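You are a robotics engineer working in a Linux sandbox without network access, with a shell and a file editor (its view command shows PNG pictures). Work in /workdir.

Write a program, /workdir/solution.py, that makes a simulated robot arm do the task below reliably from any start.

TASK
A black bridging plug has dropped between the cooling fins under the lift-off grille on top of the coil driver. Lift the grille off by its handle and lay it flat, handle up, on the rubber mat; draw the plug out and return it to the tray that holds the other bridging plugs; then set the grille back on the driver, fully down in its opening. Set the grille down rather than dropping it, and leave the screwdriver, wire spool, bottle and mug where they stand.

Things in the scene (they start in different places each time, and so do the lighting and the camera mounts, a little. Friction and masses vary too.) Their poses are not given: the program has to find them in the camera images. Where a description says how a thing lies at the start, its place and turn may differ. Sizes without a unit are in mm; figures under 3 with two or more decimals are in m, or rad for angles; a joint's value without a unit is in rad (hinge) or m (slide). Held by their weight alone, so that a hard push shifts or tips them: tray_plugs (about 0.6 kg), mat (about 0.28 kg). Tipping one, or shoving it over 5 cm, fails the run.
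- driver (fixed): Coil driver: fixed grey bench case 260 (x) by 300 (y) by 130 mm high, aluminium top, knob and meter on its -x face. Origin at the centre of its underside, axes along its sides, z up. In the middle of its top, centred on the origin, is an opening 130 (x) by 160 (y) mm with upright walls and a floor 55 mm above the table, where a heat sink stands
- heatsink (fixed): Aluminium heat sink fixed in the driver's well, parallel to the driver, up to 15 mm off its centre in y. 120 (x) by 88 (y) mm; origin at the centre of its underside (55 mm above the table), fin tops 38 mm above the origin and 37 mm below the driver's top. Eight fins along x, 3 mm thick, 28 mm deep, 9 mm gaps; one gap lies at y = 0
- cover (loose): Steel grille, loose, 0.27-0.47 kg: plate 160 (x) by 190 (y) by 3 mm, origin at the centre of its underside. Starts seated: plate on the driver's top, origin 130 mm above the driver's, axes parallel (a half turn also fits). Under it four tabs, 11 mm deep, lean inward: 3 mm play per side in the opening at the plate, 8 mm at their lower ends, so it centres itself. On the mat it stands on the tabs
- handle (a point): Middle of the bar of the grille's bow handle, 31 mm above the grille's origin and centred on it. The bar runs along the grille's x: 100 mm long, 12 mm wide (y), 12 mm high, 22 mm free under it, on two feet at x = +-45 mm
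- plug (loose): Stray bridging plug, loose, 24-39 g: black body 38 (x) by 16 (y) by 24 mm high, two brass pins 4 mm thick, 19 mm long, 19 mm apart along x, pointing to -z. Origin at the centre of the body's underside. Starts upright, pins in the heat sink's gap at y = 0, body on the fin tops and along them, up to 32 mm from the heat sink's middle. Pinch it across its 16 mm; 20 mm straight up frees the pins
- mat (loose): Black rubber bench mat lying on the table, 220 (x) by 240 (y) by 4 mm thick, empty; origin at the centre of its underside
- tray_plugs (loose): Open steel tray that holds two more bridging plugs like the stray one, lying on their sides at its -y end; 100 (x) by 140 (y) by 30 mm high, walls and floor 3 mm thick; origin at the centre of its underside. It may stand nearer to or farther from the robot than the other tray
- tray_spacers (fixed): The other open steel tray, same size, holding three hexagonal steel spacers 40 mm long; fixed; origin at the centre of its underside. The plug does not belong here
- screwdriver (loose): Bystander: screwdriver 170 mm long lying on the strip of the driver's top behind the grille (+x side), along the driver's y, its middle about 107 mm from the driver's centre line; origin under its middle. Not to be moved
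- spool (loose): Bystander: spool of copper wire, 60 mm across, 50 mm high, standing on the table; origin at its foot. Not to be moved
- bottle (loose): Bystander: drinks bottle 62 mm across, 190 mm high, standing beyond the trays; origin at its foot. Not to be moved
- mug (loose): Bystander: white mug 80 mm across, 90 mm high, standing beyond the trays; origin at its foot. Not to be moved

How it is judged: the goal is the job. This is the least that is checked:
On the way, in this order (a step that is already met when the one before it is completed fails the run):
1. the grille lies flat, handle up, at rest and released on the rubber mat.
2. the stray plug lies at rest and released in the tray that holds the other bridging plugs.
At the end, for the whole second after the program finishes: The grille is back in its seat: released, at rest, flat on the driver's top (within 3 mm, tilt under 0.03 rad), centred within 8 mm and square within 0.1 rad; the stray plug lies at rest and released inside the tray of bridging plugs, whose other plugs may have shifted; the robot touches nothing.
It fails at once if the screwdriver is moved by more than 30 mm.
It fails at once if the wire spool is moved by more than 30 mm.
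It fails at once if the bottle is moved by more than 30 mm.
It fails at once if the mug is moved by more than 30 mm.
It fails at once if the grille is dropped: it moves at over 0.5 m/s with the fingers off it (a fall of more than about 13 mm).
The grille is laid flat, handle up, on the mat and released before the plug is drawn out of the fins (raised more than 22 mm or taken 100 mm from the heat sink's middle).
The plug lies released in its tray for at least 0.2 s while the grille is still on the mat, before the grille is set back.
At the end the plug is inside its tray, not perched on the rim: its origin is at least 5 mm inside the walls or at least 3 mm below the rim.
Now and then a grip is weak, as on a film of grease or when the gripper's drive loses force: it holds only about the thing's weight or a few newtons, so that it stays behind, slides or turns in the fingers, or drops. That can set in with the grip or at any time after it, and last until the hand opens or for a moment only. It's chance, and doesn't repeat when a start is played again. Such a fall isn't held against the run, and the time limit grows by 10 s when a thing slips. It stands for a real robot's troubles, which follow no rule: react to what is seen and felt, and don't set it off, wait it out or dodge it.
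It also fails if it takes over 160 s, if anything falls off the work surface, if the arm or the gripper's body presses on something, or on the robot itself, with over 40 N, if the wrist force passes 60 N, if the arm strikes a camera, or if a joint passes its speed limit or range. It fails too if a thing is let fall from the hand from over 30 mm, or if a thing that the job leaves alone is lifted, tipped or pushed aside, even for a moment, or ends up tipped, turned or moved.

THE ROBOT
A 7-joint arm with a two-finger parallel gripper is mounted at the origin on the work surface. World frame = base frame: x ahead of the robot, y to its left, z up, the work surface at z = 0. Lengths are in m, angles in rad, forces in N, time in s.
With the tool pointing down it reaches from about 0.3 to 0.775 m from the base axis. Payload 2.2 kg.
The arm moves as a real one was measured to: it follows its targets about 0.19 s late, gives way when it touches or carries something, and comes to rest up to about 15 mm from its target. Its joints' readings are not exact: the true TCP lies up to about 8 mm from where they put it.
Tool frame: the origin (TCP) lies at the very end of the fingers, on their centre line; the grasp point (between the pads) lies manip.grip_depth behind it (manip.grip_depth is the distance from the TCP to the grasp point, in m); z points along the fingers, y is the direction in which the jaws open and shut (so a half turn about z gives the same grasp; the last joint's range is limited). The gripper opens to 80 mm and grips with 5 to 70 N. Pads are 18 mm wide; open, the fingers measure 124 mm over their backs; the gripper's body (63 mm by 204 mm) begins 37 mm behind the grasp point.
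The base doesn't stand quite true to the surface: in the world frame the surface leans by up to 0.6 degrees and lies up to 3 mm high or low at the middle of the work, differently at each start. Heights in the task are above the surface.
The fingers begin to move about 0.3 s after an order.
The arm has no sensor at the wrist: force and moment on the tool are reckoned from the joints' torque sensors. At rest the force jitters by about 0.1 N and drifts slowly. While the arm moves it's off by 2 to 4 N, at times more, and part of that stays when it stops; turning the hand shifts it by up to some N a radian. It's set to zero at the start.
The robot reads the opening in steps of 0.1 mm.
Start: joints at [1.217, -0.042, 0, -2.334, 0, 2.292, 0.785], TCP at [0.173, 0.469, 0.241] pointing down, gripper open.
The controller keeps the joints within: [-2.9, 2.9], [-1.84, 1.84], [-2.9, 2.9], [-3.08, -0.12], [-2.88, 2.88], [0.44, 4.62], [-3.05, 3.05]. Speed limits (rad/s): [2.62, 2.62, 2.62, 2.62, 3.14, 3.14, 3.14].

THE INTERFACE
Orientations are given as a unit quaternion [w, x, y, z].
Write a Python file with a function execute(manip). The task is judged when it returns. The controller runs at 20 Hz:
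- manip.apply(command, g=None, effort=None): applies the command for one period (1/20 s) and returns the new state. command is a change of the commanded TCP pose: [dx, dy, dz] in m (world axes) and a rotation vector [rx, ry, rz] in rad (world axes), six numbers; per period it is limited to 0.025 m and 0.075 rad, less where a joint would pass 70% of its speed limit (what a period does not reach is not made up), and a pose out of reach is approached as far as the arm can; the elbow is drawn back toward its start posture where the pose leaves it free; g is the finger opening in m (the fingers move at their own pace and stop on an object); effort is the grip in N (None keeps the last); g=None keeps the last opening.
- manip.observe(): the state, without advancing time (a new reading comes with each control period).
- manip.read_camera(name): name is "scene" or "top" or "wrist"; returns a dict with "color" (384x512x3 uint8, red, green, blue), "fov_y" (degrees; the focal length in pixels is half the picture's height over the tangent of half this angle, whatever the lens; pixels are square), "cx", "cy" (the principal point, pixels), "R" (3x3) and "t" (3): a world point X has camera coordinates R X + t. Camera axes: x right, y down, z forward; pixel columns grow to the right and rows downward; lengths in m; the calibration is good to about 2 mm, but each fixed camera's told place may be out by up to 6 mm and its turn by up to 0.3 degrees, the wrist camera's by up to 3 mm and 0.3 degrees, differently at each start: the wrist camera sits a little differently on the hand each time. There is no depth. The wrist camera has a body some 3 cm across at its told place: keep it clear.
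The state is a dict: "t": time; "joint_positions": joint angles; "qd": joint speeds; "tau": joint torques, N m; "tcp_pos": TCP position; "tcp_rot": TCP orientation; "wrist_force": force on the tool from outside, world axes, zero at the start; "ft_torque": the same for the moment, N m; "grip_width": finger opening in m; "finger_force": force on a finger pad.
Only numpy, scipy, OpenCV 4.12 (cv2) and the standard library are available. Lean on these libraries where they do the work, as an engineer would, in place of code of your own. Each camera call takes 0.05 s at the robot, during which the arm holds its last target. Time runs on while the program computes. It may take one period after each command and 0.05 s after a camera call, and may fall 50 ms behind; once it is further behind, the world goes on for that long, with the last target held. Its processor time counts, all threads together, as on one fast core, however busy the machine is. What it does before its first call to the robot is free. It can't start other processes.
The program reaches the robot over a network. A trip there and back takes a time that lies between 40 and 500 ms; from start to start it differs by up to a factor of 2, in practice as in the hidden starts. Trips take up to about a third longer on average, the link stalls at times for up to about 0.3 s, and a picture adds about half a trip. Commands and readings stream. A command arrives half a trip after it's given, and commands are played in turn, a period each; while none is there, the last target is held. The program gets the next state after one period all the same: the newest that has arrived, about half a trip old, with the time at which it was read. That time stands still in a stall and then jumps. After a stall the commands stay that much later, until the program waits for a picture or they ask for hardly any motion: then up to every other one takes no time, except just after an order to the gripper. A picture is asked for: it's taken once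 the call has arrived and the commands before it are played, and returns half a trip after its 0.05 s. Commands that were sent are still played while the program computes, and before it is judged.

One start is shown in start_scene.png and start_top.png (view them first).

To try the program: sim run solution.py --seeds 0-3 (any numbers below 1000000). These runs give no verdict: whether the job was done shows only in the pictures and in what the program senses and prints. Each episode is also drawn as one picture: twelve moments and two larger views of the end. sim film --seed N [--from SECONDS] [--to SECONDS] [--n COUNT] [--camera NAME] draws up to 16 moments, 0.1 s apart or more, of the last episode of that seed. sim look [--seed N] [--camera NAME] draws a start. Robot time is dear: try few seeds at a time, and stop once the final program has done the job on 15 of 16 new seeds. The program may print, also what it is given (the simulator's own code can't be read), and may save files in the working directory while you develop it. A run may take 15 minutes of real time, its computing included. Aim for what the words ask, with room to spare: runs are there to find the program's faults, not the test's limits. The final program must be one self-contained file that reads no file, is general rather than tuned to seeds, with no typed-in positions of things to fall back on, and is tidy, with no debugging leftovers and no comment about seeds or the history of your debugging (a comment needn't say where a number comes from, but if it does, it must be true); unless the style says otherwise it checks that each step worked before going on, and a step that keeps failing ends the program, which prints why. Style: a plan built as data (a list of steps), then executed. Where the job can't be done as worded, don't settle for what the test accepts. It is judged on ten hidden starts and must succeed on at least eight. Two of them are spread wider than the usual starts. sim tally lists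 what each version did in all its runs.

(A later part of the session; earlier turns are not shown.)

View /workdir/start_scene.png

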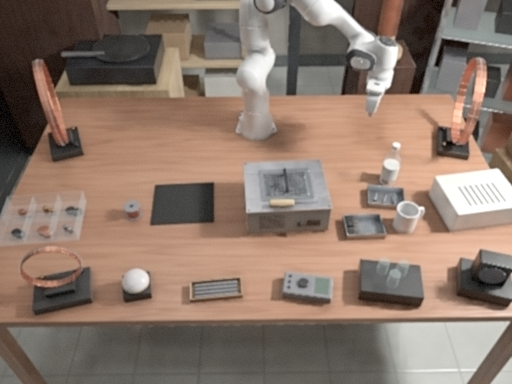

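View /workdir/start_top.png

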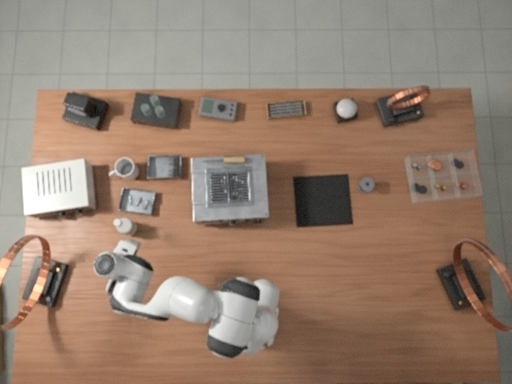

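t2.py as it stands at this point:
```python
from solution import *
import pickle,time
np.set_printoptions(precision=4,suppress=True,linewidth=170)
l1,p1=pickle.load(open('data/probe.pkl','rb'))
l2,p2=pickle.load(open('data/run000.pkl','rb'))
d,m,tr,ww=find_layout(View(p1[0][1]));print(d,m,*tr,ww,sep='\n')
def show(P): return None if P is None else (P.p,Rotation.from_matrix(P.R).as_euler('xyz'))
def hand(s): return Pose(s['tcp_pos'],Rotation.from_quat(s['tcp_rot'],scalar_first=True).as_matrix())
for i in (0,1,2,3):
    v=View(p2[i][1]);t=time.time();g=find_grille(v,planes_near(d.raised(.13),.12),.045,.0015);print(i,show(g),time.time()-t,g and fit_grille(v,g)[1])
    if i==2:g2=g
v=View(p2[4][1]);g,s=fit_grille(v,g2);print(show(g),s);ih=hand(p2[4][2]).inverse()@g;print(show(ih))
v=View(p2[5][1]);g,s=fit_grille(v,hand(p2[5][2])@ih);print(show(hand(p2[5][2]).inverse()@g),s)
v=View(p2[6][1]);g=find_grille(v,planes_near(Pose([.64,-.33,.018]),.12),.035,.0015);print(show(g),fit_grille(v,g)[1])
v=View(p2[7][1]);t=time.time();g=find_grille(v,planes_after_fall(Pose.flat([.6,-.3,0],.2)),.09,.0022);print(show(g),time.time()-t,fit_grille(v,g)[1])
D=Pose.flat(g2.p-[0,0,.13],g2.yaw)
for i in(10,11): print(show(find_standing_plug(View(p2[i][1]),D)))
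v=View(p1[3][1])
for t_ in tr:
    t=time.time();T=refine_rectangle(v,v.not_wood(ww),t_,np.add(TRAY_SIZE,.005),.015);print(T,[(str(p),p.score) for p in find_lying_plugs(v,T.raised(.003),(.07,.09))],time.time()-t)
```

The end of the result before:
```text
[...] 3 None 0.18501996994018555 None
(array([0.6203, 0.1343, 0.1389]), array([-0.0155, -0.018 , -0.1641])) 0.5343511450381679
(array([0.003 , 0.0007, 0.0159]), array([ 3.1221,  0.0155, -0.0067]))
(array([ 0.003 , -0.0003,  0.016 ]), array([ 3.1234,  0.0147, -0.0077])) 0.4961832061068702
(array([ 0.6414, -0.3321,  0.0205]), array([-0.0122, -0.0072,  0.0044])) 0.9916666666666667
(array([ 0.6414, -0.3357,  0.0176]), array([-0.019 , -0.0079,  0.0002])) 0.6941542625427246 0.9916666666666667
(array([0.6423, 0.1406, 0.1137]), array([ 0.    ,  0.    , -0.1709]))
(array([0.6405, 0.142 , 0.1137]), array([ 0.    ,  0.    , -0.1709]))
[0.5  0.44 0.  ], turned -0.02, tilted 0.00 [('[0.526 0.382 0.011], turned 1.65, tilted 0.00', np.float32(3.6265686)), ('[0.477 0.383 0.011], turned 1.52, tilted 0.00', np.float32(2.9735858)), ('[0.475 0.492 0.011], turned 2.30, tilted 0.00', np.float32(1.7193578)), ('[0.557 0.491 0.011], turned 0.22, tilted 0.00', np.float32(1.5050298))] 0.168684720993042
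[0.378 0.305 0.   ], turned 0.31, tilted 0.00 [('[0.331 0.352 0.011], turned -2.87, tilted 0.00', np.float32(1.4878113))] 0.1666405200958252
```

```bash
cd /workdir; cat >> t2.py <<'E'
ims=[]
for i,P in ((5,hand(p2[5][2])@ih),(2,g2)):
    v=View(p2[i][1]);im=cv2.resize((255*(p2[i][1]['color'][...,::-1]/255)**.6).astype(np.uint8),None,fx=3,fy=3,interpolation=cv2.INTER_CUBIC)
    pts,n=grille_edges()
    for q in v.project(P.world(pts)): cv2.circle(im,tuple((q*3+1).astype(int)),2,(0,0,255),-1)
    q=pts.copy();q[:,2]=0
    for q in v.project(P.world(q[np.sum((P.local(v.eye)-pts)*n,1)>0])): cv2.circle(im,tuple((q*3+1).astype(int)),1,(0,255,0),-1)
    ims.append(im[100:900])
cv2.imwrite('m.png',np.vstack(ims))
E
python3 t2.py >/dev/null
```

View /workdir/m.png

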